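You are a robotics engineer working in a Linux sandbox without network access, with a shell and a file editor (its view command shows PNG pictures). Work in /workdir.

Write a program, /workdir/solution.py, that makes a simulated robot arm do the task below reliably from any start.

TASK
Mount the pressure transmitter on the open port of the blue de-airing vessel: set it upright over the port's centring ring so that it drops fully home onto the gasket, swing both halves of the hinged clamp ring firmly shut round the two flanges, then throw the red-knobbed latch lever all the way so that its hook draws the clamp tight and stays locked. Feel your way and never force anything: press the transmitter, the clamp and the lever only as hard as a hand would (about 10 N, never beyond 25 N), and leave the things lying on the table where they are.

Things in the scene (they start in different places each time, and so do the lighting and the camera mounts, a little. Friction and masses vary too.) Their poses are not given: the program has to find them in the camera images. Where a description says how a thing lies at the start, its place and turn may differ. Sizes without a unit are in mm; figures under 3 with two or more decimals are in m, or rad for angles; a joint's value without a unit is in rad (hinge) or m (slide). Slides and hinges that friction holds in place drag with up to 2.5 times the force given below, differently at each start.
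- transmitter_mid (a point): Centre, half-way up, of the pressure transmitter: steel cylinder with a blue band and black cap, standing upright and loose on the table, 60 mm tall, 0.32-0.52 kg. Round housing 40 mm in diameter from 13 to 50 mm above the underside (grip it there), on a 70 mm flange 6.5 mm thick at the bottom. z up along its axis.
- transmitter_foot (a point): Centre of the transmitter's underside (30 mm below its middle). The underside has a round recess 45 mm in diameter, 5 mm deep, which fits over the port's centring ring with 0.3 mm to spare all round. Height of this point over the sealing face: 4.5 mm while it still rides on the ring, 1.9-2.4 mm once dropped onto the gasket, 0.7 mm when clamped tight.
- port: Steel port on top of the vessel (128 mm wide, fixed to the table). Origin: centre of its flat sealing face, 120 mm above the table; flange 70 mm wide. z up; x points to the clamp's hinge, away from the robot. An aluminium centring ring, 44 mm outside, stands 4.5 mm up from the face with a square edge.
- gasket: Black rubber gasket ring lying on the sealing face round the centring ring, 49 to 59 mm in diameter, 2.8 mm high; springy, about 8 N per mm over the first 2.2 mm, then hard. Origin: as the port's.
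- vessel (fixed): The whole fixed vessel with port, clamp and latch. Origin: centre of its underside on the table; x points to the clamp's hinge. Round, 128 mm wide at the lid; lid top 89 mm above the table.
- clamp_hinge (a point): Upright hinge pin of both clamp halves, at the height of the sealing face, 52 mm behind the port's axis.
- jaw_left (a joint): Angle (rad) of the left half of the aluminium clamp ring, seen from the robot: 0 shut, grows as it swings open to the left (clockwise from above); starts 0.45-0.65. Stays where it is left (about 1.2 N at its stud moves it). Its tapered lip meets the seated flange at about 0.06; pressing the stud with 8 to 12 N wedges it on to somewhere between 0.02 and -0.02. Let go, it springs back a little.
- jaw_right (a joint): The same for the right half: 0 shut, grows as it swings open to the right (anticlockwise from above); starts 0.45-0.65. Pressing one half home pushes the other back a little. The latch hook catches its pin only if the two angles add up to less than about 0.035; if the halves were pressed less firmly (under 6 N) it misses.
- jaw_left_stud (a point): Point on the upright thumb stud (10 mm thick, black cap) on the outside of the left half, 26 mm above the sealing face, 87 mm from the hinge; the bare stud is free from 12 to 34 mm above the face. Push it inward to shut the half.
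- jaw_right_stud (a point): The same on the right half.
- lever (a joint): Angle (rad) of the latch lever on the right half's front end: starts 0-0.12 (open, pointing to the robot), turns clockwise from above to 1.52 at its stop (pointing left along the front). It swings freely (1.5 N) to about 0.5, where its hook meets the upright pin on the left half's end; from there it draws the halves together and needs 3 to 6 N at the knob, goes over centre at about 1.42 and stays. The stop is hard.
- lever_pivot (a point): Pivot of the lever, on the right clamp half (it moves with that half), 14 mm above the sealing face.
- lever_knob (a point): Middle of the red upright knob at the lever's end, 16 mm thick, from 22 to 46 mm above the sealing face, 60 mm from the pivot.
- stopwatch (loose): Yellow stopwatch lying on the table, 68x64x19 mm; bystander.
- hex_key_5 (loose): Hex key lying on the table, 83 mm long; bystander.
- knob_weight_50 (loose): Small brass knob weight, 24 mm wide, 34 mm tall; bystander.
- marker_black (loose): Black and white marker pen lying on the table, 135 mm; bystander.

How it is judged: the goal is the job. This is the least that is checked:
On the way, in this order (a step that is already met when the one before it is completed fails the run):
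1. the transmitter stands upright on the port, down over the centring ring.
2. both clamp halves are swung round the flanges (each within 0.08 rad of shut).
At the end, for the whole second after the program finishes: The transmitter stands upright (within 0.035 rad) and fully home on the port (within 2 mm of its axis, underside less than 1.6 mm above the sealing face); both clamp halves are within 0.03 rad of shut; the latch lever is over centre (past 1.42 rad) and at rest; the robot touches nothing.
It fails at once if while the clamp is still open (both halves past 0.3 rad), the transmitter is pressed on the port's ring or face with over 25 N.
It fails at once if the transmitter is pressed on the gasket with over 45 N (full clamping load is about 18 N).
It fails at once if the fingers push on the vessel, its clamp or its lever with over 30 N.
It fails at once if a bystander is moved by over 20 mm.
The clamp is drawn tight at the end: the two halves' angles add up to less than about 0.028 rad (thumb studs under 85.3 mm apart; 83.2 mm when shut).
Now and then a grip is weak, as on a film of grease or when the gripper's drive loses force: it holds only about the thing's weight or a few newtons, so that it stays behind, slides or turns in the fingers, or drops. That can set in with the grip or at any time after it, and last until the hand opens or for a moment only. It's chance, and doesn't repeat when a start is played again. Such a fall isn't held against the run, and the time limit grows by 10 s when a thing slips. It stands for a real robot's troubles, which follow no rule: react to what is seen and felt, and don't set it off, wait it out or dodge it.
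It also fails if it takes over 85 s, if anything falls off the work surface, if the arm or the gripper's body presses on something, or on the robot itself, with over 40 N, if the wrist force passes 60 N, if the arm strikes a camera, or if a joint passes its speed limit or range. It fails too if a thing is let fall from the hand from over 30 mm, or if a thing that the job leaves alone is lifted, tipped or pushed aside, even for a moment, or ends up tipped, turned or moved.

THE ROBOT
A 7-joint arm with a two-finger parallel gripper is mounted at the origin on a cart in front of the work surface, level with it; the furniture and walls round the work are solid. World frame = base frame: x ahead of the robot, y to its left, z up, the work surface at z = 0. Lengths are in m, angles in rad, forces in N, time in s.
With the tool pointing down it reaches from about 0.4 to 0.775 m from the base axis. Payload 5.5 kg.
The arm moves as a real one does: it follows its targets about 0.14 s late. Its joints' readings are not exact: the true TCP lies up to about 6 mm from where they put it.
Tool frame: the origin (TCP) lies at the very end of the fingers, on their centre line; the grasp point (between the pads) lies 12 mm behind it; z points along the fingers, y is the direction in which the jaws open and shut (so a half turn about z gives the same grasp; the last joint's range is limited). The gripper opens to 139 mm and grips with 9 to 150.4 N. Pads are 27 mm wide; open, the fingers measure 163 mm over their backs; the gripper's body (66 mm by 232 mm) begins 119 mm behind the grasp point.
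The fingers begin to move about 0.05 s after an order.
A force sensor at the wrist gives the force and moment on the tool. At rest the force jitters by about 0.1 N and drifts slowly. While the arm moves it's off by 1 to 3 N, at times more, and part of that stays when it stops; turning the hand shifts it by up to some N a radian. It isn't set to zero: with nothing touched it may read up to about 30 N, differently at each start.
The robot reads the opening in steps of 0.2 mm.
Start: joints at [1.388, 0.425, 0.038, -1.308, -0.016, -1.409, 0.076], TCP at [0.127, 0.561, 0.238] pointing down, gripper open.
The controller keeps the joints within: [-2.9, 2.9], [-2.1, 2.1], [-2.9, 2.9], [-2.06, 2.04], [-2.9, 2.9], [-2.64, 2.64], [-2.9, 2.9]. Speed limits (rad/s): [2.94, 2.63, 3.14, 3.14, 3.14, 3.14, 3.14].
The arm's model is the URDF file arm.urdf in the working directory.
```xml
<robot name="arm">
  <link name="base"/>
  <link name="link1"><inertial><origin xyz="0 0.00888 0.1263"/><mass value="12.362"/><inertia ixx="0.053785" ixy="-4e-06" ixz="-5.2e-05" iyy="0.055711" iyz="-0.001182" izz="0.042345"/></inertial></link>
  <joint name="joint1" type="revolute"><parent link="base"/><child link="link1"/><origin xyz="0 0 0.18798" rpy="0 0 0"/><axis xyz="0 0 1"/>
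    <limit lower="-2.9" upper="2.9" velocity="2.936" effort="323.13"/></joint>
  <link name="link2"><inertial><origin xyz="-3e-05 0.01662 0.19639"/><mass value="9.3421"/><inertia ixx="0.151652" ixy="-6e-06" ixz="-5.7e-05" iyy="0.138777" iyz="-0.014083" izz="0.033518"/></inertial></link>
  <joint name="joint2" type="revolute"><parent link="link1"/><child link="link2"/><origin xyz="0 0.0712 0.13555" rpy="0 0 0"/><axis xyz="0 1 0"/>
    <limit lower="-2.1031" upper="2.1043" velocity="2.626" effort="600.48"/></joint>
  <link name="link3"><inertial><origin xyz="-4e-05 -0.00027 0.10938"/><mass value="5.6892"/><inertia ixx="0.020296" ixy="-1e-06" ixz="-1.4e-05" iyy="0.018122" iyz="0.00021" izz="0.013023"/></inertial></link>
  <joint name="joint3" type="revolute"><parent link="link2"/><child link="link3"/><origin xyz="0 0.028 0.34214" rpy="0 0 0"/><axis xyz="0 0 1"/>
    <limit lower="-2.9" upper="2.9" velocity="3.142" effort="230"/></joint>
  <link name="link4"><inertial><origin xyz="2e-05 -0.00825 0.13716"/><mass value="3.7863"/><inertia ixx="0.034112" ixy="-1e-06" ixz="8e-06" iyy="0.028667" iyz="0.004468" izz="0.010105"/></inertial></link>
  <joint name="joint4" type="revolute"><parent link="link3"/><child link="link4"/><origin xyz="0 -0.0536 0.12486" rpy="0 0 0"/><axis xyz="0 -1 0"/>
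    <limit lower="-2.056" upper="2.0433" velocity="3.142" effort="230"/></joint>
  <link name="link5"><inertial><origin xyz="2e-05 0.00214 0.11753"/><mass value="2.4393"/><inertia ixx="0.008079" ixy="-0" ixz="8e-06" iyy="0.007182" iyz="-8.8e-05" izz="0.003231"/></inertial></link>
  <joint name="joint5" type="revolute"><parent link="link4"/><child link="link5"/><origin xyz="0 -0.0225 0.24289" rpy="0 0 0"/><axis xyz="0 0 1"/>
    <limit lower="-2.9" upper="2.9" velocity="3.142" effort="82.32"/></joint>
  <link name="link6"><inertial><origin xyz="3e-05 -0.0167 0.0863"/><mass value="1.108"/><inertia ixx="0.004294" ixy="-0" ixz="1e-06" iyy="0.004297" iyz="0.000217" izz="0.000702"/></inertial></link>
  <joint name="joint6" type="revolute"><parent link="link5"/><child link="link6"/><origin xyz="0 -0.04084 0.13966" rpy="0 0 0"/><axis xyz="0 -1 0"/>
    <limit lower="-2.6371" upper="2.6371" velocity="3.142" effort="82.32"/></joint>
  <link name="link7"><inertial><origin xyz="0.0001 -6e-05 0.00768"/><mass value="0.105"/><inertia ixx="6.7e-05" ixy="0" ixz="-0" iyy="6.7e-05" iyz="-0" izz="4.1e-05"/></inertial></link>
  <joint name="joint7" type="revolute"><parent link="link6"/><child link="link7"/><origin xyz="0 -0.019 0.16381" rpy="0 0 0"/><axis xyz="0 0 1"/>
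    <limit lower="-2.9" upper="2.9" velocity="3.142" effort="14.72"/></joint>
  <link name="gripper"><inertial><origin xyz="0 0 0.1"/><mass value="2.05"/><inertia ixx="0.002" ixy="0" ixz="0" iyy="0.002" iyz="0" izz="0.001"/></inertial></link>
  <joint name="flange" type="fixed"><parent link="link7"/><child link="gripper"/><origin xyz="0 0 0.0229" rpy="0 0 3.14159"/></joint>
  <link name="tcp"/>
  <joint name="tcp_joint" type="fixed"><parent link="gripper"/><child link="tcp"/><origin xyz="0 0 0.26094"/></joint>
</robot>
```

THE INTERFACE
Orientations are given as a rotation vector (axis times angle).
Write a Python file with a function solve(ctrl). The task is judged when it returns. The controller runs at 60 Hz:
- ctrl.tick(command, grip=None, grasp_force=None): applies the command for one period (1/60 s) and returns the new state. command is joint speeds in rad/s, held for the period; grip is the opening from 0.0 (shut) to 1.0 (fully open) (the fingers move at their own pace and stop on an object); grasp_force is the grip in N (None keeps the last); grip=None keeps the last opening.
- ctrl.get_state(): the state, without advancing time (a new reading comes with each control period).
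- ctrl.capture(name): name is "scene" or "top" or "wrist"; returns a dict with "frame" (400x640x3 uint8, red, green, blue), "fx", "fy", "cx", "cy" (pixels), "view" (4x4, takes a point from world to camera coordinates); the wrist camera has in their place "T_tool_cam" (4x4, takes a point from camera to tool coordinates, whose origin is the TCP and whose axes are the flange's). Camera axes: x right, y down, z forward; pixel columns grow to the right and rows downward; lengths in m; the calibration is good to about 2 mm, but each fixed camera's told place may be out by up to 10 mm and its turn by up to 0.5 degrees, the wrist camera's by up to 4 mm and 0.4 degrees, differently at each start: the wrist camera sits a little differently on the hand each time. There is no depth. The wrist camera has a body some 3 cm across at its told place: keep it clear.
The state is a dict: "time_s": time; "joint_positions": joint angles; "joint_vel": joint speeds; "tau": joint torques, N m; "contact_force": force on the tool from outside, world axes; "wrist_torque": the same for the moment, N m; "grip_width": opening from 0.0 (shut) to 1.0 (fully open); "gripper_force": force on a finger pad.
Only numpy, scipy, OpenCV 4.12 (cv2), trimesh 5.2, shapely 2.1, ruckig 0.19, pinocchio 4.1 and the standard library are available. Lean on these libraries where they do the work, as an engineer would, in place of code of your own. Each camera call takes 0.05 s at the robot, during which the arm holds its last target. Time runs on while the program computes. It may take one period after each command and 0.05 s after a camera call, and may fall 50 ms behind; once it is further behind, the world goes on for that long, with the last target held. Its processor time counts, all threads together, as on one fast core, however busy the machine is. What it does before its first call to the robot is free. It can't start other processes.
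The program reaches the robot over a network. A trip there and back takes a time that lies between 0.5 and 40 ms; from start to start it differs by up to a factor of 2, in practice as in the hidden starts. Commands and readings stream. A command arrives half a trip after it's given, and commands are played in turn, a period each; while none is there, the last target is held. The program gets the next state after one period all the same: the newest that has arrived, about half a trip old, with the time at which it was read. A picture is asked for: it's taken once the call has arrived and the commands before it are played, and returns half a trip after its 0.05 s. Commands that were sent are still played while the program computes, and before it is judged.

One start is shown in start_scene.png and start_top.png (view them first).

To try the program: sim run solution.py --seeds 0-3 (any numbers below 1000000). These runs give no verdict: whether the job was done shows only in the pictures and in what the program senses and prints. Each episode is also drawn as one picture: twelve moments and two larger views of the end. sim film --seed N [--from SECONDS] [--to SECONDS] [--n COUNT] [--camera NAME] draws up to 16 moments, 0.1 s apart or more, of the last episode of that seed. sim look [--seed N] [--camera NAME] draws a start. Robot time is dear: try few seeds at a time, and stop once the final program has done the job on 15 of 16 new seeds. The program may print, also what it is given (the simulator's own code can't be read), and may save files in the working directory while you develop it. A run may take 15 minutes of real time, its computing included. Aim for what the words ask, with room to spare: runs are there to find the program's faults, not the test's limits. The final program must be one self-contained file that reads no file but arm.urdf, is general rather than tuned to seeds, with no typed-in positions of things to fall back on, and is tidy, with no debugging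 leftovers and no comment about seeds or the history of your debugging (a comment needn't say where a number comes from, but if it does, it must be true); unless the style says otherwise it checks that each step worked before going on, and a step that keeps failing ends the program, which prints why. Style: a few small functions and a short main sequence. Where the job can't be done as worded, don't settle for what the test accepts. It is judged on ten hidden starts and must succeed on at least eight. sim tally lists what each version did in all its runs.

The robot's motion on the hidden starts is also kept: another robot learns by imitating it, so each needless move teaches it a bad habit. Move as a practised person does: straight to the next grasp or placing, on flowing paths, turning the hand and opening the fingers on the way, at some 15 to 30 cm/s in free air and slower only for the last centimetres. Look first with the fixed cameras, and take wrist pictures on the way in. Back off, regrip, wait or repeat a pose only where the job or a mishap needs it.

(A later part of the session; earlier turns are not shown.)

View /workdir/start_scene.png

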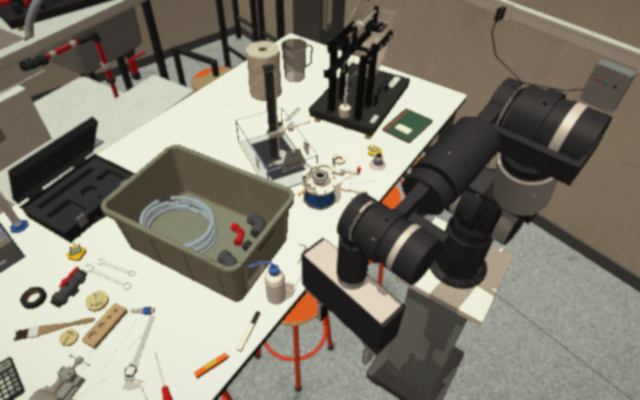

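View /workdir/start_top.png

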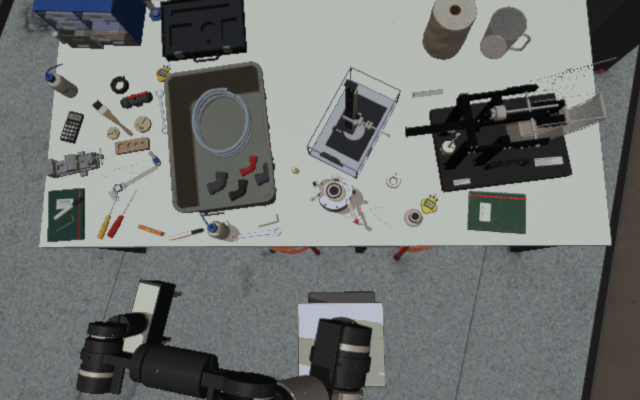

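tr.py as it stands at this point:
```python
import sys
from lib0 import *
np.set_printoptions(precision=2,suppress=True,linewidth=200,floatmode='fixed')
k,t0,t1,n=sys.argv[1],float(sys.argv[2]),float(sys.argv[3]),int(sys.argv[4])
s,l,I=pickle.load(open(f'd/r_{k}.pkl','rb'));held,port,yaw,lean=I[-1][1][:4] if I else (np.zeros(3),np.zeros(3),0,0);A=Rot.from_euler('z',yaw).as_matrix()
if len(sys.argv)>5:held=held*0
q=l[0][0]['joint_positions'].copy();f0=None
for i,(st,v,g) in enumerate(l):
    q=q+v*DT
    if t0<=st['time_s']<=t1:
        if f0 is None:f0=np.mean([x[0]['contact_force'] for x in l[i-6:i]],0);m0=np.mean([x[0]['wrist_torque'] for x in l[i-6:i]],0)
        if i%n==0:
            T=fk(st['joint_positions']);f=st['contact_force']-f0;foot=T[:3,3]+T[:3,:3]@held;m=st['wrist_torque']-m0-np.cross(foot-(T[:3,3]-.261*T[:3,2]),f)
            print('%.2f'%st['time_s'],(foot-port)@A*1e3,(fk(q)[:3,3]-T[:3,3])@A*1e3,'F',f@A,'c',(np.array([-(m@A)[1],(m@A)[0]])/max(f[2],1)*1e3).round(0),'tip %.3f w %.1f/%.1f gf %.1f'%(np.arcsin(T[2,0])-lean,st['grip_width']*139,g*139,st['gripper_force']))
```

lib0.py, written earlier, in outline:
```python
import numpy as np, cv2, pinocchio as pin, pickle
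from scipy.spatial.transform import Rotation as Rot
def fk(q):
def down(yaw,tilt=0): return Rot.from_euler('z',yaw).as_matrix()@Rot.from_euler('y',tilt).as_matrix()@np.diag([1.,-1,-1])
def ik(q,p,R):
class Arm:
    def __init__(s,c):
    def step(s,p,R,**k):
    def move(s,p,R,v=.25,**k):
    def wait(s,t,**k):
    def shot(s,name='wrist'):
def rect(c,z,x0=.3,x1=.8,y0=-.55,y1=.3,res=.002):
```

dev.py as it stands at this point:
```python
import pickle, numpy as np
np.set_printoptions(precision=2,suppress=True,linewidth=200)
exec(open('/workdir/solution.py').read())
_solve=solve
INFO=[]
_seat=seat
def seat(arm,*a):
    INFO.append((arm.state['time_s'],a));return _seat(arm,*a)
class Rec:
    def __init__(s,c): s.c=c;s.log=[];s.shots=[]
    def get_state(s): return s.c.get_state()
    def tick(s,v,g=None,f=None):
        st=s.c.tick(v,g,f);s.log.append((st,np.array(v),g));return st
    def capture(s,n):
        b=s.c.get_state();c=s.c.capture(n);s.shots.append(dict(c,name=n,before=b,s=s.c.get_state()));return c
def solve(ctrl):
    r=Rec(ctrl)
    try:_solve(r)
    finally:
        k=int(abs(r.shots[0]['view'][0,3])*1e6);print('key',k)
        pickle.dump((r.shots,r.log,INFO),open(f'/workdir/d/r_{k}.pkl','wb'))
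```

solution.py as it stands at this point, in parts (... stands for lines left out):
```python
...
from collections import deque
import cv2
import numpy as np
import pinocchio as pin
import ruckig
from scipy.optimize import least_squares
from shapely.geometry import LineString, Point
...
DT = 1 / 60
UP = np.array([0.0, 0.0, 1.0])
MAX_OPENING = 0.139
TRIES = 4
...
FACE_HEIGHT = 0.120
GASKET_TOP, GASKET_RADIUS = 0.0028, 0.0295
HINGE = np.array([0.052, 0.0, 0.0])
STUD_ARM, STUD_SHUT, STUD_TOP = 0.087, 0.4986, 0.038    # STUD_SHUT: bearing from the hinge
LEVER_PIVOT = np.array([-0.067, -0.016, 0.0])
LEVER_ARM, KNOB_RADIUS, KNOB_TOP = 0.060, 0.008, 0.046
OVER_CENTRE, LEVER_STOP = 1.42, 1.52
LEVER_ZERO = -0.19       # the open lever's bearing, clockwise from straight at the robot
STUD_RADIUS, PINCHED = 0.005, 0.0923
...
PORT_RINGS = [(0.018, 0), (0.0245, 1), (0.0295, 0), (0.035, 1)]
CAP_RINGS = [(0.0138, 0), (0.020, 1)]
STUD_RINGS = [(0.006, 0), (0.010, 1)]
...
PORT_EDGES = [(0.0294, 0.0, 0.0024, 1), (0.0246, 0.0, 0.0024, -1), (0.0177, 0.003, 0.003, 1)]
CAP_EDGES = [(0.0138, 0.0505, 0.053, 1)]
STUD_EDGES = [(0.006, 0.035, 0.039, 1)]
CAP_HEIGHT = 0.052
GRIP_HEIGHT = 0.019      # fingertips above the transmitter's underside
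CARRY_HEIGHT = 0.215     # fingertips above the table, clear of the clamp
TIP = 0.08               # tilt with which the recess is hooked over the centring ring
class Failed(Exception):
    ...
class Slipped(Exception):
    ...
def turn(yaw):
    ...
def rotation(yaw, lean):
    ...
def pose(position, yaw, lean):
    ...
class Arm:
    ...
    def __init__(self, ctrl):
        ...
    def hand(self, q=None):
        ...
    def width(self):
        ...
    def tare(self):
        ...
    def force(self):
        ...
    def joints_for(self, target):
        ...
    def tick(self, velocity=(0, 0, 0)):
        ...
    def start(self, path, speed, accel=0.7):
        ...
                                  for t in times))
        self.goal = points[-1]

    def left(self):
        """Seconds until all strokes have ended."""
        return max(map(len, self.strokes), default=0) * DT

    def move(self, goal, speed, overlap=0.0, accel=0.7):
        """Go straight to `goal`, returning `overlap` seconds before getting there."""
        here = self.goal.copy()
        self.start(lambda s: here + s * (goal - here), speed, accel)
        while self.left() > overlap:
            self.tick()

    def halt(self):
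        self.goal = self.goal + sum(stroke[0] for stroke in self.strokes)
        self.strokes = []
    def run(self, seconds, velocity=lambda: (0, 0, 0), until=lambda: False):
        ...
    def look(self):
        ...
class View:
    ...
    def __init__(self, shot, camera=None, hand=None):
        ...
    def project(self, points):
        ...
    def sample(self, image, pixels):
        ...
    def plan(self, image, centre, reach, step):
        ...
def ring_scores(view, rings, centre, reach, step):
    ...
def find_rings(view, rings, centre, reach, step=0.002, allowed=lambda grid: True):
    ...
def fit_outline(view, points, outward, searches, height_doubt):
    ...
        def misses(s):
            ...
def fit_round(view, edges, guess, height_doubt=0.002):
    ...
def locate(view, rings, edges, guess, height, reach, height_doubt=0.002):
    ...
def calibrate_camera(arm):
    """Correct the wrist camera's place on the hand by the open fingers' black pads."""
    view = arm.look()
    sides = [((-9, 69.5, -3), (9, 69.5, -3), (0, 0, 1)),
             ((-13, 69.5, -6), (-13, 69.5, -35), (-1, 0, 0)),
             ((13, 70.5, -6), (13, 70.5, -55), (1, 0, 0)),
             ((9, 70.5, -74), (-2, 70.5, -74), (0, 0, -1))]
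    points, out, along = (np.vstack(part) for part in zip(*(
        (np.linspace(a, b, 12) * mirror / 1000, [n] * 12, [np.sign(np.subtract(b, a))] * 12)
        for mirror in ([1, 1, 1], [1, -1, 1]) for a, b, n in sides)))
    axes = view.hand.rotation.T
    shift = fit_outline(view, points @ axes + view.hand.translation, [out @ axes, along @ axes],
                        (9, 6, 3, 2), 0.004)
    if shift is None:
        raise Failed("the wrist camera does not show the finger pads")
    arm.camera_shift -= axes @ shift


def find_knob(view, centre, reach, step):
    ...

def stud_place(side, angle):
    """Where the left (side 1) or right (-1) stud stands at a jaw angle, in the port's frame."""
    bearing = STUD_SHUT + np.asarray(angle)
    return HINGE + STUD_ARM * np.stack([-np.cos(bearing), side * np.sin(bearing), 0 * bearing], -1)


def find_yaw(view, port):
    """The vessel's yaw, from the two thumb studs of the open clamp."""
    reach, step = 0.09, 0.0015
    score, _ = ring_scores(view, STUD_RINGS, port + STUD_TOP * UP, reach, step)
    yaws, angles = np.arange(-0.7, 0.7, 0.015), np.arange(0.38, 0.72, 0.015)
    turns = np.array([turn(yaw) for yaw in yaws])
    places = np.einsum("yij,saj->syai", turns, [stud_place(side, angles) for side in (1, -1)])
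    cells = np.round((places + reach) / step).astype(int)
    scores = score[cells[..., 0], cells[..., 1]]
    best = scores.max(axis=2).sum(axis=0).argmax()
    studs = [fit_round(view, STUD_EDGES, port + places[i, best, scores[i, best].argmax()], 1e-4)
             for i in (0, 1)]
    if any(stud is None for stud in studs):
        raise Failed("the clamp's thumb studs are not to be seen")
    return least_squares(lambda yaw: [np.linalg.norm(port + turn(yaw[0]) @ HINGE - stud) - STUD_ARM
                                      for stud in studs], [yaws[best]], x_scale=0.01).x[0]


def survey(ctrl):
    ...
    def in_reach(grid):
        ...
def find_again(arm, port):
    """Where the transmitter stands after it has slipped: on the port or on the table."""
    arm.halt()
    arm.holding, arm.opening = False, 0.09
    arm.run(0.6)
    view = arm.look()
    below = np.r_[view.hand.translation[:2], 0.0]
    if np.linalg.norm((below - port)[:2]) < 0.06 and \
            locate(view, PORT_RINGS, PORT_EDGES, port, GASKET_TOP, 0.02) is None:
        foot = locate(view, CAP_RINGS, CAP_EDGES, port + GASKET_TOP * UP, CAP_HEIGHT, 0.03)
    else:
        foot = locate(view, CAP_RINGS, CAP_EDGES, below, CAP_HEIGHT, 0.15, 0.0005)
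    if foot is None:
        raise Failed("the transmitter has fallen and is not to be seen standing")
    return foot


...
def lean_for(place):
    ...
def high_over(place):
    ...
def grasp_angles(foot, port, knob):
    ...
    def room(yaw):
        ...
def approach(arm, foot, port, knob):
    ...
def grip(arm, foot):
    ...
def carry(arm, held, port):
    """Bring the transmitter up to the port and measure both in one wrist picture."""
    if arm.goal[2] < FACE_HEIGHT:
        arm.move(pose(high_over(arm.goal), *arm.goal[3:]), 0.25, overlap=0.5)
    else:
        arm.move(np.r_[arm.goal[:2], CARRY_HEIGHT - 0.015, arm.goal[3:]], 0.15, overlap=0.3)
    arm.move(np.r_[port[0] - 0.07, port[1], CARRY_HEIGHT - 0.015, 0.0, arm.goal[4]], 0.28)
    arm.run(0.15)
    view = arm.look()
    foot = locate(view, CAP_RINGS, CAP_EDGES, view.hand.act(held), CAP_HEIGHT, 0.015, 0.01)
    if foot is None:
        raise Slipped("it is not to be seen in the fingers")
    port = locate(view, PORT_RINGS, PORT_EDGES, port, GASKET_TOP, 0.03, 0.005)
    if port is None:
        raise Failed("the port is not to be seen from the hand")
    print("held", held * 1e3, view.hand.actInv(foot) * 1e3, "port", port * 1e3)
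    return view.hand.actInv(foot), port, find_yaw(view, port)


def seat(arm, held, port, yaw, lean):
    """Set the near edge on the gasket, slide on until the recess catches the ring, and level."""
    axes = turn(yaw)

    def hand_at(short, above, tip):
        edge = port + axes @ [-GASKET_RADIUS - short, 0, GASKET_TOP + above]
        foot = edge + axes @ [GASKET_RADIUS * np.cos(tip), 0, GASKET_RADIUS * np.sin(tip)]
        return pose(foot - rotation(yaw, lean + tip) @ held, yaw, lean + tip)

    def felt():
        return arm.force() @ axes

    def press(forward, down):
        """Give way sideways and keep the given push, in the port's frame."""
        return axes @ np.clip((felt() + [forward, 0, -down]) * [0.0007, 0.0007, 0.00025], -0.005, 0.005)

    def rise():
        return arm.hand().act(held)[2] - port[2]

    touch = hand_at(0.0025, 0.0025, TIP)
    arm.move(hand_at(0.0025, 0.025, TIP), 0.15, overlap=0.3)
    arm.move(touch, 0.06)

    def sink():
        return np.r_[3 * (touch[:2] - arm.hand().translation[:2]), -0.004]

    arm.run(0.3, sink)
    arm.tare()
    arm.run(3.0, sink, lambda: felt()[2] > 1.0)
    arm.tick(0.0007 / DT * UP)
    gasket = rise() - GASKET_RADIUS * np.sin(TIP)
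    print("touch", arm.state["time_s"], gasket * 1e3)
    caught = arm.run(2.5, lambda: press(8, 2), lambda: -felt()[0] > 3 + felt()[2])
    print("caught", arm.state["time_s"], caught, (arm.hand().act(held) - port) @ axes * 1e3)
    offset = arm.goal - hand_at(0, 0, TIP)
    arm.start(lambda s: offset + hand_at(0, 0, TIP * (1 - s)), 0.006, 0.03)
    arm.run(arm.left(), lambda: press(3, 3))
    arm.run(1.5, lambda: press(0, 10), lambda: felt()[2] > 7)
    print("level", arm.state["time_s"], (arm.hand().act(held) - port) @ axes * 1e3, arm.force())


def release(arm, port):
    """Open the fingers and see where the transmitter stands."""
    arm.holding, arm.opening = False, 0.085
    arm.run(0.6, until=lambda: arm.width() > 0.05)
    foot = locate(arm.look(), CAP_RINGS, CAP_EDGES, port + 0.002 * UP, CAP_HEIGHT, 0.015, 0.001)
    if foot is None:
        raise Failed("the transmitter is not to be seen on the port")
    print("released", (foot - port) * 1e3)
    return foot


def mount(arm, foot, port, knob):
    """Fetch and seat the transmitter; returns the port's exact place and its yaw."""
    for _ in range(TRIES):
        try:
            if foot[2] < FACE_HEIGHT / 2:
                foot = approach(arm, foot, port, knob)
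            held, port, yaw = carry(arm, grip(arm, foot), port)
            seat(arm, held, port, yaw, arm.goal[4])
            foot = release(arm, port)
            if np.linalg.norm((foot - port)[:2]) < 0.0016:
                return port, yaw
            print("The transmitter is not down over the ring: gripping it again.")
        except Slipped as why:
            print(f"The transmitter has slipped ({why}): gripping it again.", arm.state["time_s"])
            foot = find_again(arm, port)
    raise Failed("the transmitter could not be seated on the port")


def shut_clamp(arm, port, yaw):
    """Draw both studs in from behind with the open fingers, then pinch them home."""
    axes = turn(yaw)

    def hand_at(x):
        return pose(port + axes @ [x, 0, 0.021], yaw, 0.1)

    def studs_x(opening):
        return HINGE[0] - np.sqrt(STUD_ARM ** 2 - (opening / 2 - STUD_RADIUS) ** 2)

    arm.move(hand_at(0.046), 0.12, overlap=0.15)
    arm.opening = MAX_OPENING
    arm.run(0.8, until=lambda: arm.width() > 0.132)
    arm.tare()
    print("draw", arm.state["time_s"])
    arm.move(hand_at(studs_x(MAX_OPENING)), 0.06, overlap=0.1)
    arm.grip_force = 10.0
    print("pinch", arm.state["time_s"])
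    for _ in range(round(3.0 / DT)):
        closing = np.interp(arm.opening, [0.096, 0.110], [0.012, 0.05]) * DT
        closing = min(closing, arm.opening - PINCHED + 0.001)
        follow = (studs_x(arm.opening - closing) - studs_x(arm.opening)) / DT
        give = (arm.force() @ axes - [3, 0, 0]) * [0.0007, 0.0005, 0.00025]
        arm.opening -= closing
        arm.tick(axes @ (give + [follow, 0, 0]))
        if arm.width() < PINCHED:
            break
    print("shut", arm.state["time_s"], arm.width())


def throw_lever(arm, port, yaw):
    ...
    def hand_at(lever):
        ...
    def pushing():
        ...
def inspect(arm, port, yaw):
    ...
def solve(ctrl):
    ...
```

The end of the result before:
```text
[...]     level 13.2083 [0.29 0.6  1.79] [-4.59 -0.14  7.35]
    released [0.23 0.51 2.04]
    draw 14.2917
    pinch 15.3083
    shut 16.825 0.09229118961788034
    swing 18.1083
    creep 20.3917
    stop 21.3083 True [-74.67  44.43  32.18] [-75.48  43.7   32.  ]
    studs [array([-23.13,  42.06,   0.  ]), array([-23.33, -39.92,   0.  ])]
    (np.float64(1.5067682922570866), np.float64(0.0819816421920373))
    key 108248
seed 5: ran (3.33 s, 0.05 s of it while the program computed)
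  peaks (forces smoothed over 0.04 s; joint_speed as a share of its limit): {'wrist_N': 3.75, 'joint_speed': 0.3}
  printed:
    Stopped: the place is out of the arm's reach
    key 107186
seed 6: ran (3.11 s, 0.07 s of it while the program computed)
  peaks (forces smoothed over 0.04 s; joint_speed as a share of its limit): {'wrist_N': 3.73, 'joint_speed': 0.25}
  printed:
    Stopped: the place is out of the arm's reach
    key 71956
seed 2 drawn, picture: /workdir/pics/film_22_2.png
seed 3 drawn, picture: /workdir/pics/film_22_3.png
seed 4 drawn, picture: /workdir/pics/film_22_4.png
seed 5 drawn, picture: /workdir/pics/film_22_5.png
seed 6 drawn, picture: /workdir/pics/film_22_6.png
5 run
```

```bash
cd /workdir; python tr.py 117642 10.3 13.8 4 | cut -c1-110; python tr.py 108248 10.5 13.3 5| cut -c1-110
```

```text
10.32 [-2.68  0.02  5.26] [-0.15 -0.30 -0.94] F [ 0.21  0.03 -0.09] c [-52.00  -7.00] tip 0.081 w 39.0/0.0 gf 
10.39 [-2.67 -0.05  5.00] [-0.14 -0.23 -0.95] F [-0.13  0.14  0.13] c [ 26.00 -43.00] tip 0.081 w 39.0/0.0 gf 
10.46 [-2.68 -0.09  4.72] [-0.11 -0.18 -0.94] F [0.00 0.05 0.11] c [-12.00 -18.00] tip 0.081 w 39.0/0.0 gf 60.
10.53 [-2.68 -0.07  4.44] [-0.09 -0.17 -0.92] F [-0.23  0.38  0.01] c [ 34.00 -28.00] tip 0.081 w 39.0/0.0 gf 
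10.59 [-2.67 -0.07  4.17] [-0.08 -0.16 -0.93] F [-0.36  0.45  0.45] c [ 3.00 28.00] tip 0.081 w 39.0/0.0 gf 60
10.66 [-2.62 -0.06  3.92] [-0.11 -0.15 -0.94] F [-0.41  0.85  1.28] c [-35.00 -34.00] tip 0.081 w 39.0/0.0 gf 
10.72 [-2.55 -0.07  3.72] [-0.01 -0.13 -0.10] F [-1.09  1.23  3.71] c [-22.00 -10.00] tip 0.081 w 39.0/0.0 gf 
10.79 [-2.53 -0.10  3.67] [ 0.29 -0.03 -0.03] F [-1.17  1.79  4.22] c [-16.00  18.00] tip 0.081 w 39.0/0.0 gf 
10.86 [-2.54 -0.14  3.67] [ 0.62  0.09 -0.00] F [-1.26  2.27  4.45] c [-14.00  19.00] tip 0.081 w 39.0/0.0 gf 
10.93 [-2.47 -0.13  3.64] [0.86 0.17 0.06] F [-2.31  1.90  4.67] c [-26.00  28.00] tip 0.081 w 39.0/0.0 gf 60.
10.99 [-2.27 -0.14  3.62] [0.89 0.26 0.12] F [-3.84  1.56  5.19] c [-41.00  25.00] tip 0.081 w 39.0/0.0 gf 60.
11.06 [-2.17 -0.13  3.59] [0.96 0.32 0.20] F [-4.87  1.54  5.44] c [-32.00  27.00] tip 0.080 w 39.0/0.0 gf 60.
11.12 [-2.03 -0.12  3.55] [0.96 0.38 0.28] F [-5.55  1.71  5.87] c [-33.00  20.00] tip 0.080 w 39.0/0.0 gf 60.
11.19 [-1.94 -0.13  3.53] [0.97 0.45 0.36] F [-5.92  1.75  6.05] c [-34.00  25.00] tip 0.079 w 39.0/0.0 gf 60.
11.26 [-1.89 -0.11  3.52] [1.02 0.51 0.43] F [-6.16  1.83  5.83] c [-34.00  21.00] tip 0.079 w 39.0/0.0 gf 60.
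11.32 [-1.84 -0.13  3.56] [1.04 0.61 0.45] F [-6.37  1.75  5.45] c [-32.00  26.00] tip 0.079 w 39.0/0.0 gf 60.
11.39 [-1.79 -0.11  3.59] [1.08 0.67 0.47] F [-6.35  1.80  4.92] c [-31.00  30.00] tip 0.079 w 39.0/0.0 gf 60.
11.46 [-1.77 -0.12  3.60] [1.14 0.76 0.49] F [-6.36  1.92  4.56] c [-35.00  24.00] tip 0.079 w 39.0/0.0 gf 60.
11.53 [-1.74 -0.11  3.60] [1.19 0.83 0.53] F [-6.20  2.04  4.00] c [-40.00  31.00] tip 0.079 w 39.0/0.0 gf 60.
11.59 [-1.70 -0.09  3.64] [1.22 0.89 0.52] F [-6.33  2.05  3.88] c [-40.00  27.00] tip 0.079 w 39.0/0.0 gf 60.
11.66 [-1.67 -0.11  3.62] [1.22 1.00 0.55] F [-6.55  2.01  3.91] c [-39.00  27.00] tip 0.078 w 39.0/0.0 gf 60.
11.72 [-1.62 -0.10  3.64] [1.01 1.08 0.53] F [-6.30  2.19  3.86] c [-49.00  33.00] tip 0.078 w 39.0/0.0 gf 60.
11.79 [-1.63 -0.11  3.63] [0.89 1.19 0.50] F [-6.06  2.28  3.76] c [-51.00  28.00] tip 0.078 w 39.0/0.0 gf 60.
11.86 [-1.67 -0.11  3.68] [0.86 1.29 0.36] F [-5.34  2.34  2.34] c [-74.00  46.00] tip 0.078 w 39.0/0.0 gf 60.
11.93 [-1.75 -0.13  3.78] [0.92 1.42 0.08] F [-4.58  2.65  0.71] c [-128.00   72.00] tip 0.077 w 39.0/0.0 gf 6
11.99 [-1.73 -0.08  3.88] [ 0.92  1.48 -0.26] F [-3.82  1.91  0.38] c [-76.00  16.00] tip 0.074 w 39.0/0.0 gf 
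12.06 [-1.46  0.14  3.98] [ 0.68  1.33 -0.62] F [-2.85  1.40  0.06] c [-55.00  10.00] tip 0.070 w 39.0/0.0 gf 
12.12 [-0.94  0.53  4.01] [ 0.23  1.01 -0.90] F [-1.72  1.22 -0.07] c [-31.00 -14.00] tip 0.065 w 39.0/0.0 gf 
12.19 [-0.56  0.92  3.83] [-0.07  0.67 -0.98] F [-0.71  0.94  0.86] c [-65.00 -24.00] tip 0.060 w 39.0/0.0 gf 
12.26 [-0.40  1.15  3.51] [-0.10  0.47 -0.91] F [-0.29  0.89  0.52] c [11.00 20.00] tip 0.053 w 39.0/0.0 gf 60
12.32 [-0.38  1.20  3.19] [ 0.02  0.46 -0.83] F [-0.17  0.96  0.68] c [41.00 10.00] tip 0.046 w 39.0/0.0 gf 60
12.39 [-0.32  1.25  2.95] [ 0.10  0.45 -0.84] F [-0.25  0.67  0.96] c [ 87.00 -49.00] tip 0.039 w 39.0/0.0 gf 
12.46 [-0.29  1.27  2.72] [ 0.20  0.45 -0.85] F [-0.12  0.03  1.04] c [52.00 21.00] tip 0.033 w 39.0/0.0 gf 60
12.53 [-0.23  1.31  2.49] [ 0.27  0.40 -0.85] F [-0.14 -0.34  0.86] c [59.00 48.00] tip 0.026 w 39.0/0.0 gf 60
12.59 [-0.14  1.32  2.28] [ 0.28  0.37 -0.83] F [-0.69 -0.48  1.05] c [169.00  55.00] tip 0.019 w 39.0/0.0 gf 
12.66 [-0.05  1.34  2.00] [ 0.24  0.32 -0.69] F [-0.96 -0.50  2.48] c [37.00 11.00] tip 0.013 w 39.0/0.0 gf 60
12.72 [0.00 1.32 1.68] [ 0.20  0.31 -0.41] F [-1.26 -0.55  4.13] c [-3.00 18.00] tip 0.007 w 39.0/0.0 gf 60.0
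12.79 [-0.04  1.32  1.41] [ 0.23  0.29 -0.12] F [-3.23  0.12  6.10] c [39.00 -7.00] tip 0.003 w 39.0/0.0 gf 60
12.86 [-0.05  1.33  1.32] [ 0.11  0.28 -0.04] F [-4.03 -0.07  6.73] c [47.00 -1.00] tip 0.001 w 39.0/0.0 gf 60
12.93 [-0.08  1.32  1.39] [-0.06  0.28 -0.18] F [-3.84 -0.53  5.22] c [68.00  4.00] tip 0.000 w 39.0/0.0 gf 60
12.99 [-0.08  1.33  1.44] [-0.22  0.24 -0.32] F [-3.31 -0.75  5.09] c [63.00  5.00] tip 0.000 w 39.0/0.0 gf 60
13.06 [-0.09  1.35  1.43] [-0.37  0.18 -0.40] F [-3.28 -0.88  5.01] c [63.00  0.00] tip 0.000 w 39.0/0.0 gf 60
13.12 [-0.07  1.34  1.45] [-0.54  0.14 -0.51] F [-3.31 -0.93  5.13] c [63.00 -5.00] tip 0.000 w 39.0/0.0 gf 60
13.19 [-0.07  1.35  1.45] [-0.70  0.08 -0.60] F [-3.29 -1.25  4.97] c [67.00  5.00] tip 0.000 w 39.0/0.0 gf 60
13.26 [-0.13  1.34  1.41] [-0.78  0.02 -0.64] F [-1.53 -1.01  5.99] c [60.00 -8.00] tip 0.000 w 39.0/0.0 gf 60
13.32 [-0.16  1.32  1.30] [-0.79 -0.02 -0.61] F [-0.49 -0.72  6.66] c [49.00 -0.00] tip 0.000 w 39.0/0.0 gf 60
13.39 [-0.16  1.33  1.21] [-0.81 -0.06 -0.58] F [ 0.10 -0.64  7.25] c [43.00  2.00] tip 0.001 w 39.0/0.0 gf 60
13.46 [-0.15  1.34  1.21] [-0.80 -0.10 -0.64] F [ 0.53 -0.56  7.34] c [45.00 10.00] tip 0.001 w 39.0/0.0 gf 60
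13.53 [-0.17  1.33  1.20] [-0.74 -0.12 -0.68] F [ 1.03 -0.23  7.27] c [45.00  4.00] tip 0.001 w 39.0/0.0 gf 60
13.59 [-0.18  1.33  1.19] [-0.67 -0.13 -0.72] F [ 1.19 -0.19  7.39] c [51.00 12.00] tip 0.002 w 39.0/0.0 gf 60
13.66 [-0.18  1.32  1.14] [-0.65 -0.12 -0.70] F [1.65 0.35 7.85] c [38.00  0.00] tip 0.002 w 39.0/85.0 gf 60.0
13.72 [-0.39  1.35  1.00] [-0.44 -0.15 -0.56] F [-0.45 -0.49  3.13] c [119.00  28.00] tip 0.001 w 42.3/85.0 gf
10.57 [-2.67  0.02  5.32] [-0.12  0.02 -1.01] F [0.10 0.15 0.07] c [-25.00 -35.00] tip 0.081 w 39.0/0.0 gf 60.
10.66 [-2.66  0.03  4.97] [-0.11  0.01 -0.99] F [ 0.12  0.13 -0.00] c [-23.00 -32.00] tip 0.081 w 39.0/0.0 gf 
10.74 [-2.64  0.03  4.64] [-0.11  0.00 -0.99] F [ 0.01 -0.04 -0.22] c [10.00 21.00] tip 0.081 w 39.0/0.0 gf 60
10.82 [-2.61  0.02  4.32] [-0.12  0.01 -1.00] F [-0.00  0.05  0.64] c [-33.00  -8.00] tip 0.081 w 39.0/0.0 gf 
10.91 [-2.53  0.04  4.04] [-0.03 -0.02 -0.16] F [-0.46  0.54  2.23] c [-18.00 -28.00] tip 0.081 w 39.0/0.0 gf 
10.99 [-2.52  0.06  4.00] [ 0.37 -0.00 -0.11] F [-0.35  0.83  2.57] c [-20.00 -37.00] tip 0.081 w 39.0/0.0 gf 
11.07 [-2.52  0.03  3.94] [ 0.79  0.07 -0.04] F [-0.49  0.79  2.84] c [-17.00 -29.00] tip 0.081 w 39.0/0.0 gf 
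11.16 [-2.19  0.13  3.91] [ 0.83 -0.00  0.01] F [-1.97  0.53  2.47] c [-38.00 -29.00] tip 0.081 w 39.0/0.0 gf 
11.24 [-1.75  0.24  3.97] [ 0.72 -0.08 -0.05] F [-2.01  0.35  2.27] c [-10.00 -32.00] tip 0.081 w 39.0/0.0 gf 
11.32 [-1.31  0.34  4.04] [ 0.61 -0.17 -0.11] F [-1.66  0.26  1.92] c [-16.00 -42.00] tip 0.081 w 39.0/0.0 gf 
11.41 [-0.88  0.41  4.14] [ 0.53 -0.24 -0.21] F [-1.51  0.64  1.83] c [ -9.00 -79.00] tip 0.081 w 39.0/0.0 gf 
11.49 [-0.46  0.38  4.24] [ 0.47 -0.16 -0.32] F [-0.96  0.85  1.40] c [-75.00 -77.00] tip 0.081 w 39.0/0.0 gf 
11.57 [-0.13  0.22  4.29] [ 0.51  0.05 -0.38] F [-1.87  1.43  1.07] c [-54.00 -35.00] tip 0.081 w 39.0/0.0 gf 
11.66 [-0.02  0.20  4.18] [ 0.70  0.15 -0.28] F [-2.73  1.94  1.90] c [-79.00 -60.00] tip 0.080 w 39.0/0.0 gf 
11.74 [0.13 0.19 4.12] [ 0.80  0.27 -0.22] F [-3.97  2.06  2.65] c [-64.00 -28.00] tip 0.080 w 39.0/0.0 gf 60.
11.82 [0.26 0.22 4.03] [ 0.86  0.36 -0.12] F [-5.08  1.92  2.99] c [-75.00  -8.00] tip 0.080 w 39.0/0.0 gf 60.
11.91 [0.35 0.22 3.99] [ 0.90  0.46 -0.05] F [-5.77  1.79  3.48] c [-69.00  -4.00] tip 0.079 w 39.0/0.0 gf 60.
11.99 [0.43 0.24 3.97] [0.92 0.54 0.01] F [-6.13  1.80  3.62] c [-77.00  -7.00] tip 0.079 w 39.0/0.0 gf 60.0
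12.07 [0.45 0.26 3.94] [0.79 0.61 0.05] F [-6.50  1.85  3.54] c [-77.00 -13.00] tip 0.079 w 39.0/0.0 gf 60.0
12.16 [0.45 0.23 3.92] [0.58 0.75 0.05] F [-6.34  1.93  3.55] c [-83.00 -12.00] tip 0.079 w 39.0/0.0 gf 60.0
12.24 [0.40 0.27 4.00] [ 0.49  0.82 -0.13] F [-5.44  1.65  1.87] c [-127.00  -66.00] tip 0.078 w 39.0/0.0 gf 6
12.32 [0.28 0.37 4.13] [ 0.58  0.78 -0.50] F [-3.93  0.61 -0.04] c [-163.00 -162.00] tip 0.077 w 39.0/0.0 gf 6
12.41 [0.29 0.49 4.23] [ 0.58  0.67 -0.91] F [-3.90  0.17 -1.20] c [-105.00 -132.00] tip 0.073 w 39.0/0.0 gf 6
12.49 [0.38 0.46 4.03] [ 0.44  0.71 -1.04] F [-4.66  0.21  0.22] c [-99.00  30.00] tip 0.066 w 39.0/0.0 gf 60.
12.57 [0.54 0.46 3.61] [ 0.17  0.73 -0.90] F [-5.41  0.64  3.37] c [-46.00 -22.00] tip 0.058 w 39.0/0.0 gf 60.
12.66 [0.63 0.52 3.23] [-0.07  0.70 -0.75] F [-5.26  0.80  4.91] c [-38.00 -22.00] tip 0.050 w 39.0/0.0 gf 60.
12.74 [0.58 0.52 2.94] [-0.17  0.75 -0.67] F [-5.37  0.45  4.86] c [-6.00 -8.00] tip 0.042 w 39.0/0.0 gf 60.0
12.82 [0.55 0.49 2.78] [-0.26  0.79 -0.72] F [-4.47  0.19  4.41] c [-26.00  -5.00] tip 0.034 w 39.0/0.0 gf 60.
12.91 [0.51 0.51 2.60] [-0.32  0.77 -0.75] F [-4.02 -0.50  3.72] c [-4.00  2.00] tip 0.026 w 39.0/0.0 gf 60.0
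12.99 [0.45 0.56 2.40] [-0.37  0.68 -0.72] F [-3.13 -0.99  3.40] c [-13.00 -10.00] tip 0.018 w 39.0/0.0 gf 60.
13.07 [0.40 0.59 2.12] [-0.44  0.58 -0.53] F [-3.34 -0.95  4.36] c [ 13.00 -15.00] tip 0.010 w 39.0/0.0 gf 60.
13.16 [0.32 0.59 1.85] [-0.50  0.52 -0.23] F [-3.84 -1.17  6.50] c [16.00 -6.00] tip 0.005 w 39.0/0.0 gf 60.0
13.24 [0.26 0.59 1.80] [-0.54  0.48 -0.14] F [-3.67 -1.27  6.47] c [ 32.00 -18.00] tip 0.002 w 39.0/85.0 gf 60
```

```bash
cd /workdir; python - <<'E'
s=open('solution.py').read()
def rep(a,b):
    global s
    assert s.count(a)==1,(s.count(a),a);s=s.replace(a,b)
rep('''def find_yaw(view, port):
    """The vessel's yaw, from the two thumb studs of the open clamp."""''','''def find_studs(view, port):
    """The vessel's yaw and the two thumb studs of the open clamp, relative to the port."""''')
rep('''    return least_squares(lambda yaw: [np.linalg.norm(port + turn(yaw[0]) @ HINGE - stud) - STUD_ARM
                                      for stud in studs], [yaws[best]], x_scale=0.01).x[0]
''','''    studs = np.array(studs) - port
    fit = least_squares(lambda yaw: np.linalg.norm(turn(yaw[0]) @ HINGE - studs, axis=1) - STUD_ARM,
                        [yaws[best]], x_scale=0.01)
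    return fit.x[0], studs


def hidden_port(view, port, studs):
    """The port's place, corrected by the studs while the transmitter hides it."""
    seen = [(fit_round(view, STUD_EDGES, port + stud, 1e-4), stud) for stud in studs]
    return np.mean([place - stud for place, stud in seen if place is not None] or [port], axis=0)
''')
rep("return view.hand.actInv(foot), port, find_yaw(view, port)","return (view.hand.actInv(foot), port, *find_studs(view, port))")
rep("def seat(arm, held, port, yaw, lean):","def seat(arm, held, port, yaw, studs):")
rep('''    axes = turn(yaw)

    def hand_at(short''','''    axes, lean = turn(yaw), arm.goal[4]

    def hand_at(short''')
rep('''    touch = hand_at(0.0025, 0.0025, TIP)
    arm.move(hand_at(0.0025, 0.025, TIP), 0.15, overlap=0.3)
    arm.move(touch, 0.06)
''','''    arm.move(hand_at(0.0025, 0.025, TIP), 0.15, overlap=0.3)
    arm.move(hand_at(0.0025, 0.003, TIP), 0.06)
    arm.run(0.05)
    view = arm.look()
    print("drift", (hidden_port(view, port, studs) - port) @ axes * 1e3)
    port = hidden_port(view, port, studs)
    touch = hand_at(0.0025, 0.0, TIP)
''')
rep("def release(arm, port):","def release(arm, port, studs):")
rep('''    foot = locate(arm.look(), CAP_RINGS, CAP_EDGES, port + 0.002 * UP, CAP_HEIGHT, 0.015, 0.001)
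''','''    view = arm.look()
    port = hidden_port(view, port, studs)
    foot = locate(view, CAP_RINGS, CAP_EDGES, port + 0.002 * UP, CAP_HEIGHT, 0.015, 0.0005)
''')
rep('''(foot - port) * 1e3)
    return foot''','''(foot - port) * 1e3)
    return foot, port''')
rep('''            held, port, yaw = carry(arm, grip(arm, foot), port)
            seat(arm, held, port, yaw, arm.goal[4])
            foot = release(arm, port)''','''            held, port, yaw, studs = carry(arm, grip(arm, foot), port)
            seat(arm, held, port, yaw, studs)
            foot, port = release(arm, port, studs)''')
rep('''    def move(self, goal, speed, overlap=0.0, accel=0.7):
        """Go straight to `goal`, returning `overlap` seconds before getting there."""
        here = self.goal.copy()
        self.start(lambda s: here + s * (goal - here), speed, accel)
''','''    def move(self, goal, speed, overlap=0.0):
        """Go to `goal`, bowing out round the base; return `overlap` seconds before arrival."""
        here, bow = self.goal.copy(), np.zeros(5)
        middle = (here + goal)[:2] / 2
        if np.linalg.norm((goal - here)[:2]) > 0.3:
            bow[:2] = middle * max(0.39 / np.linalg.norm(middle) - 1, 0.0)
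        self.start(lambda s: here + s * (goal - here) + 4 * s * (1 - s) * bow, speed)
''')
open('solution.py','w').write(s)
d=open('dev.py').read().replace("(arm.state['time_s'],a)","(arm.state['time_s'],(*a[:3],arm.goal[4]))");open('dev.py','w').write(d)
E
sim run dev.py --seeds 3,5,6,7 | grep -v "draw\|pinch\|swing\|creep"
```

```text
seed 3: ran (24.31 s)
  peaks (forces smoothed over 0.04 s; joint_speed as a share of its limit): {'wrist_N': 9.79, 'joint_speed': 0.3}
  printed:
    held [-2.99 -0.14 19.04] [-3.49 -0.46 17.07] port [527.18 -80.82 122.37]
    drift [0.15 0.12 0.  ]
    touch 11.2667 0.9432710317147115
    caught 12.45 True [ 0.37 -0.24  3.05]
    level 13.6333 [ 0.25 -0.    1.13] [-4.32 -1.43  7.87]
    released [ 0.15 -0.03  1.95]
    shut 17.2167 0.09229118961788034
    stop 21.7 True [-74.62  44.19  32.15] [-75.48  43.7   32.  ]
    studs [array([-23.16,  41.57,  -0.  ]), array([-23.95, -40.53,   0.  ])]
    (np.float64(1.520284383881852), np.float64(0.08210513684476513))
    key 99931
seed 5: ran (24.38 s, 0.07 s of it while the program computed)
  peaks (forces smoothed over 0.04 s; joint_speed as a share of its limit): {'wrist_N': 11.09, 'joint_speed': 0.3}
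  printed:
    held [-1.44 -0.31 19.26] [-2.18 -0.44 18.24] port [503.89 -27.   122.38]
    drift [-0.06  0.96 -0.  ]
    touch 11.7083 0.13500774596005188
    caught 12.5417 True [-0.12  0.22  2.35]
    level 13.7083 [-0.35  0.11  0.13] [-4.8  -1.02  9.22]
    released [-0.02  0.1   1.85]
    shut 17.3083 0.09229118961788034
    stop 21.775 True [-74.91  44.13  32.14] [-75.48  43.7   32.  ]
    studs [array([-23.98,  41.21,   0.  ]), array([-24.63, -40.52,   0.  ])]
    (np.float64(1.5206398878282898), np.float64(0.08173262576563405))
    key 107186
seed 6: ran (24.64 s, 0.07 s of it while the program computed)
  peaks (forces smoothed over 0.04 s; joint_speed as a share of its limit): {'wrist_N': 10.36, 'joint_speed': 0.3}
  printed:
    held [-2.94 -0.29 19.05] [-3.41 -0.55 17.6 ] port [566.58 -58.97 122.12]
    drift [-0.09  0.37  0.  ]
    touch 11.675 0.9965615364815207
    caught 12.7417 True [0.6  0.11 3.09]
    level 13.925 [0.38 0.   0.93] [-6.1   0.82  8.86]
    released [ 0.14 -0.01  1.89]
    shut 17.5167 0.09229118961788034
    stop 22.0333 True [-74.52  44.16  32.15] [-75.48  43.7   32.  ]
    studs [array([-23.17,  41.45,  -0.  ]), array([-23.67, -40.3 ,   0.  ])]
    (np.float64(1.5139961173327194), np.float64(0.08175309169531217))
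    key 71956
seed 7: ran (24.33 s, 0.05 s of it while the program computed)
  peaks (forces smoothed over 0.04 s; joint_speed as a share of its limit): {'wrist_N': 11.18, 'joint_speed': 0.31}
  printed:
    held [-2.32 -0.44 19.17] [-2.49 -0.55 17.29] port [508.06 -87.6  122.01]
    drift [0.22 0.55 0.  ]
    touch 11.075 1.288542064038849
    caught 12.3083 True [0.8  0.18 3.36]
    level 13.475 [0.58 0.19 1.42] [-5.57  1.04 10.12]
    released [0.3  0.18 2.01]
    shut 17.075 0.09229118961788034
    stop 21.7083 True [-73.83  44.26  32.17] [-75.48  43.7   32.  ]
    studs [array([-22.97,  42.3 ,   0.  ]), array([-24.16, -39.53,   0.  ])]
    (np.float64(1.526098579704573), np.float64(0.08183389751078453))
    key 82648
4 run
```

```bash
cd /workdir; python - <<'E'
from lib0 import *
np.set_printoptions(precision=1,suppress=True,linewidth=220)
for k in (99931,107186,71956,82648,108248,117642):
    s,l,I=pickle.load(open(f'd/r_{k}.pkl','rb'))
    t=np.array([x[0]['time_s'] for x in l]);gf=np.array([x[0]['gripper_force'] for x in l]);w=np.array([x[0]['grip_width']*139 for x in l]);g=np.array([x[2]*139 for x in l])
    i=np.where(abs(g-104)<1e-6)[0][0];j=np.where(abs(g-28)<1e-6)[0][0]
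    print(k,'pinch',gf[i-30:i+4:4],w[i-30:i+4:4]);print('  lever',2*gf[j:j+220:10], (2*gf[j:]).max())
    if k==107186:
        P=np.array([fk(x[0]['joint_positions'])[:3,3] for x in l]);v=np.linalg.norm(np.diff(P[::12],axis=0),axis=1)/np.diff(t[::12]);print('speed',(v*100).round(0).astype(int))
E
```

```bash
cd /workdir; ls -t pics | head -4; sim film --seed 6 --from 3 --to 22 --n 16 --camera wrist; cp $(ls -t pics/part_6* | head -1) pics/w.png
```

View /workdir/pics/w.png

```text
99931 pinch [2.7 3.  3.4 3.8 4.2 4.7 5.2 5.8 6.1] [98.5 97.4 96.5 95.6 94.8 93.9 93.2 92.5 91.7]
  lever [0.  0.  0.  0.6 3.  3.1 2.5 2.6 2.7 2.6 3.2 3.2 3.1 2.9 2.8 2.7 2.7 2.7 2.7 6.7 8.6 0. ] 8.856099843978882
107186 pinch [2.8 3.4 3.9 4.4 4.9 5.4 6.  6.6 6.9] [98.5 97.4 96.5 95.6 94.8 93.9 93.2 92.5 91.7]
  lever [0.  0.  0.  0.  1.9 1.8 1.9 2.1 2.2 2.1 2.1 2.2 2.1 2.1 2.1 2.  2.  1.9 3.5 7.5 8.4 0. ] 9.032303094863892
speed [ 0  7 21 30 30 30 30 29 29 29 29 29 29 30 30 30 31 30 23 19 21 18  5  3 10 10  7  1  0  5 18 25 25 19 18 27 28 28 28 26 16  3  0  5 14 13  7  5  1  0  1  0  0  0  0  0  0  0  1  0  0  0  0  0  0  0  0  0  4 10  7  1  1
  5  6  6  6  3  3  2  2  1  0  0  1  1  7 10  7 11 11  5  1  3  5  5  5  5  5  5  5  4  2  1  1  1  0  0  2  5 14 13]
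71956 pinch [2.7 3.  3.3 3.6 3.9 4.3 4.7 5.2 5.5] [98.5 97.4 96.5 95.6 94.8 93.9 93.2 92.5 91.7]
  lever [0.  0.  0.  2.1 2.3 2.1 2.5 2.5 2.6 2.6 2.6 2.6 2.5 2.3 2.2 2.  2.  2.1 2.1 6.1 9.  0.1] 9.007958471775055
82648 pinch [2.6 3.2 3.8 4.2 4.7 5.3 5.8 6.4 6.9] [98.7 97.6 96.5 95.8 94.8 94.1 93.4 92.5 91.7]
  lever [0.  0.  0.  0.  2.2 2.2 2.2 2.4 2.6 2.6 2.7 2.6 2.8 2.6 2.5 2.4 2.3 2.3 2.3 3.8 7.6 8.7] 9.30322140455246
108248 pinch [2.6 3.  3.4 3.8 4.2 4.8 5.4 6.  6.6] [98.7 97.6 96.5 95.8 94.8 94.1 93.4 92.5 91.7]
  lever [0.  0.  0.  0.  2.9 3.1 3.2 3.2 3.1 3.1 3.1 3.1 3.  2.9 2.6 2.5 2.5 2.5 2.5 6.7 9.1 0. ] 9.232722222805023
117642 pinch [ 5.9  6.7  7.4  8.1  9.   9.9 10.  10.   9. ] [96.9 95.9 95.2 94.3 93.6 92.8 92.5 92.5 92.5]
  lever [0.  0.  0.  2.4 2.6 2.5 2.5 2.6 2.7 2.7 2.6 2.6 2.7 2.6 2.6 2.9 2.9 2.8 9.  4.9 0.  0. ] 9.779842793941498
```

```text
film_26_7.png
film_26_6.png
film_26_5.png
film_26_3.png
picture: /workdir/pics/part_1_6.png
ls: cannot access 'pics/part_6*': No such file or directory
cp: missing destination file operand after 'pics/w.png'
Try 'cp --help' for more information.
```

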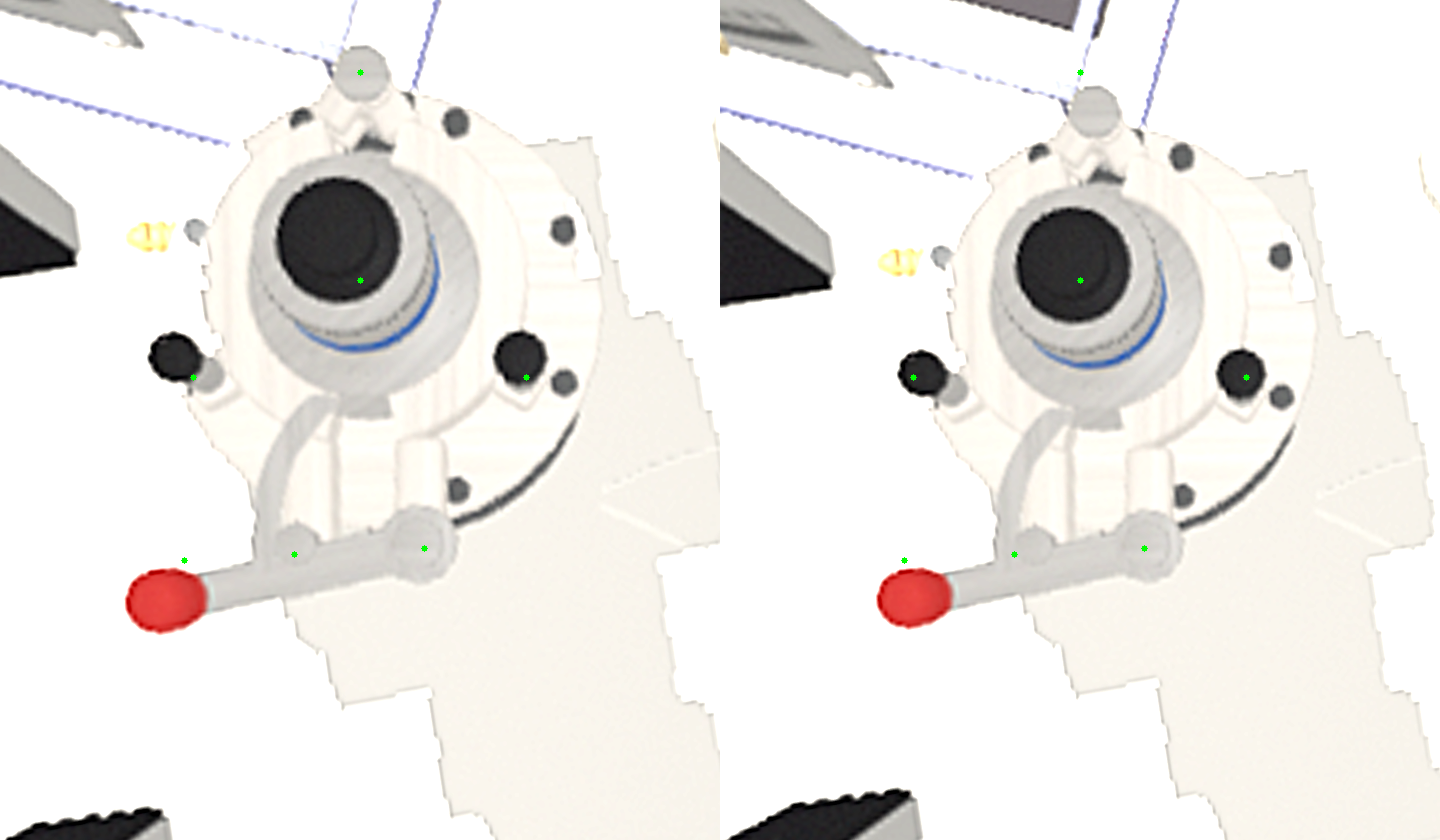

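View /workdir/pics/part_1_6.png

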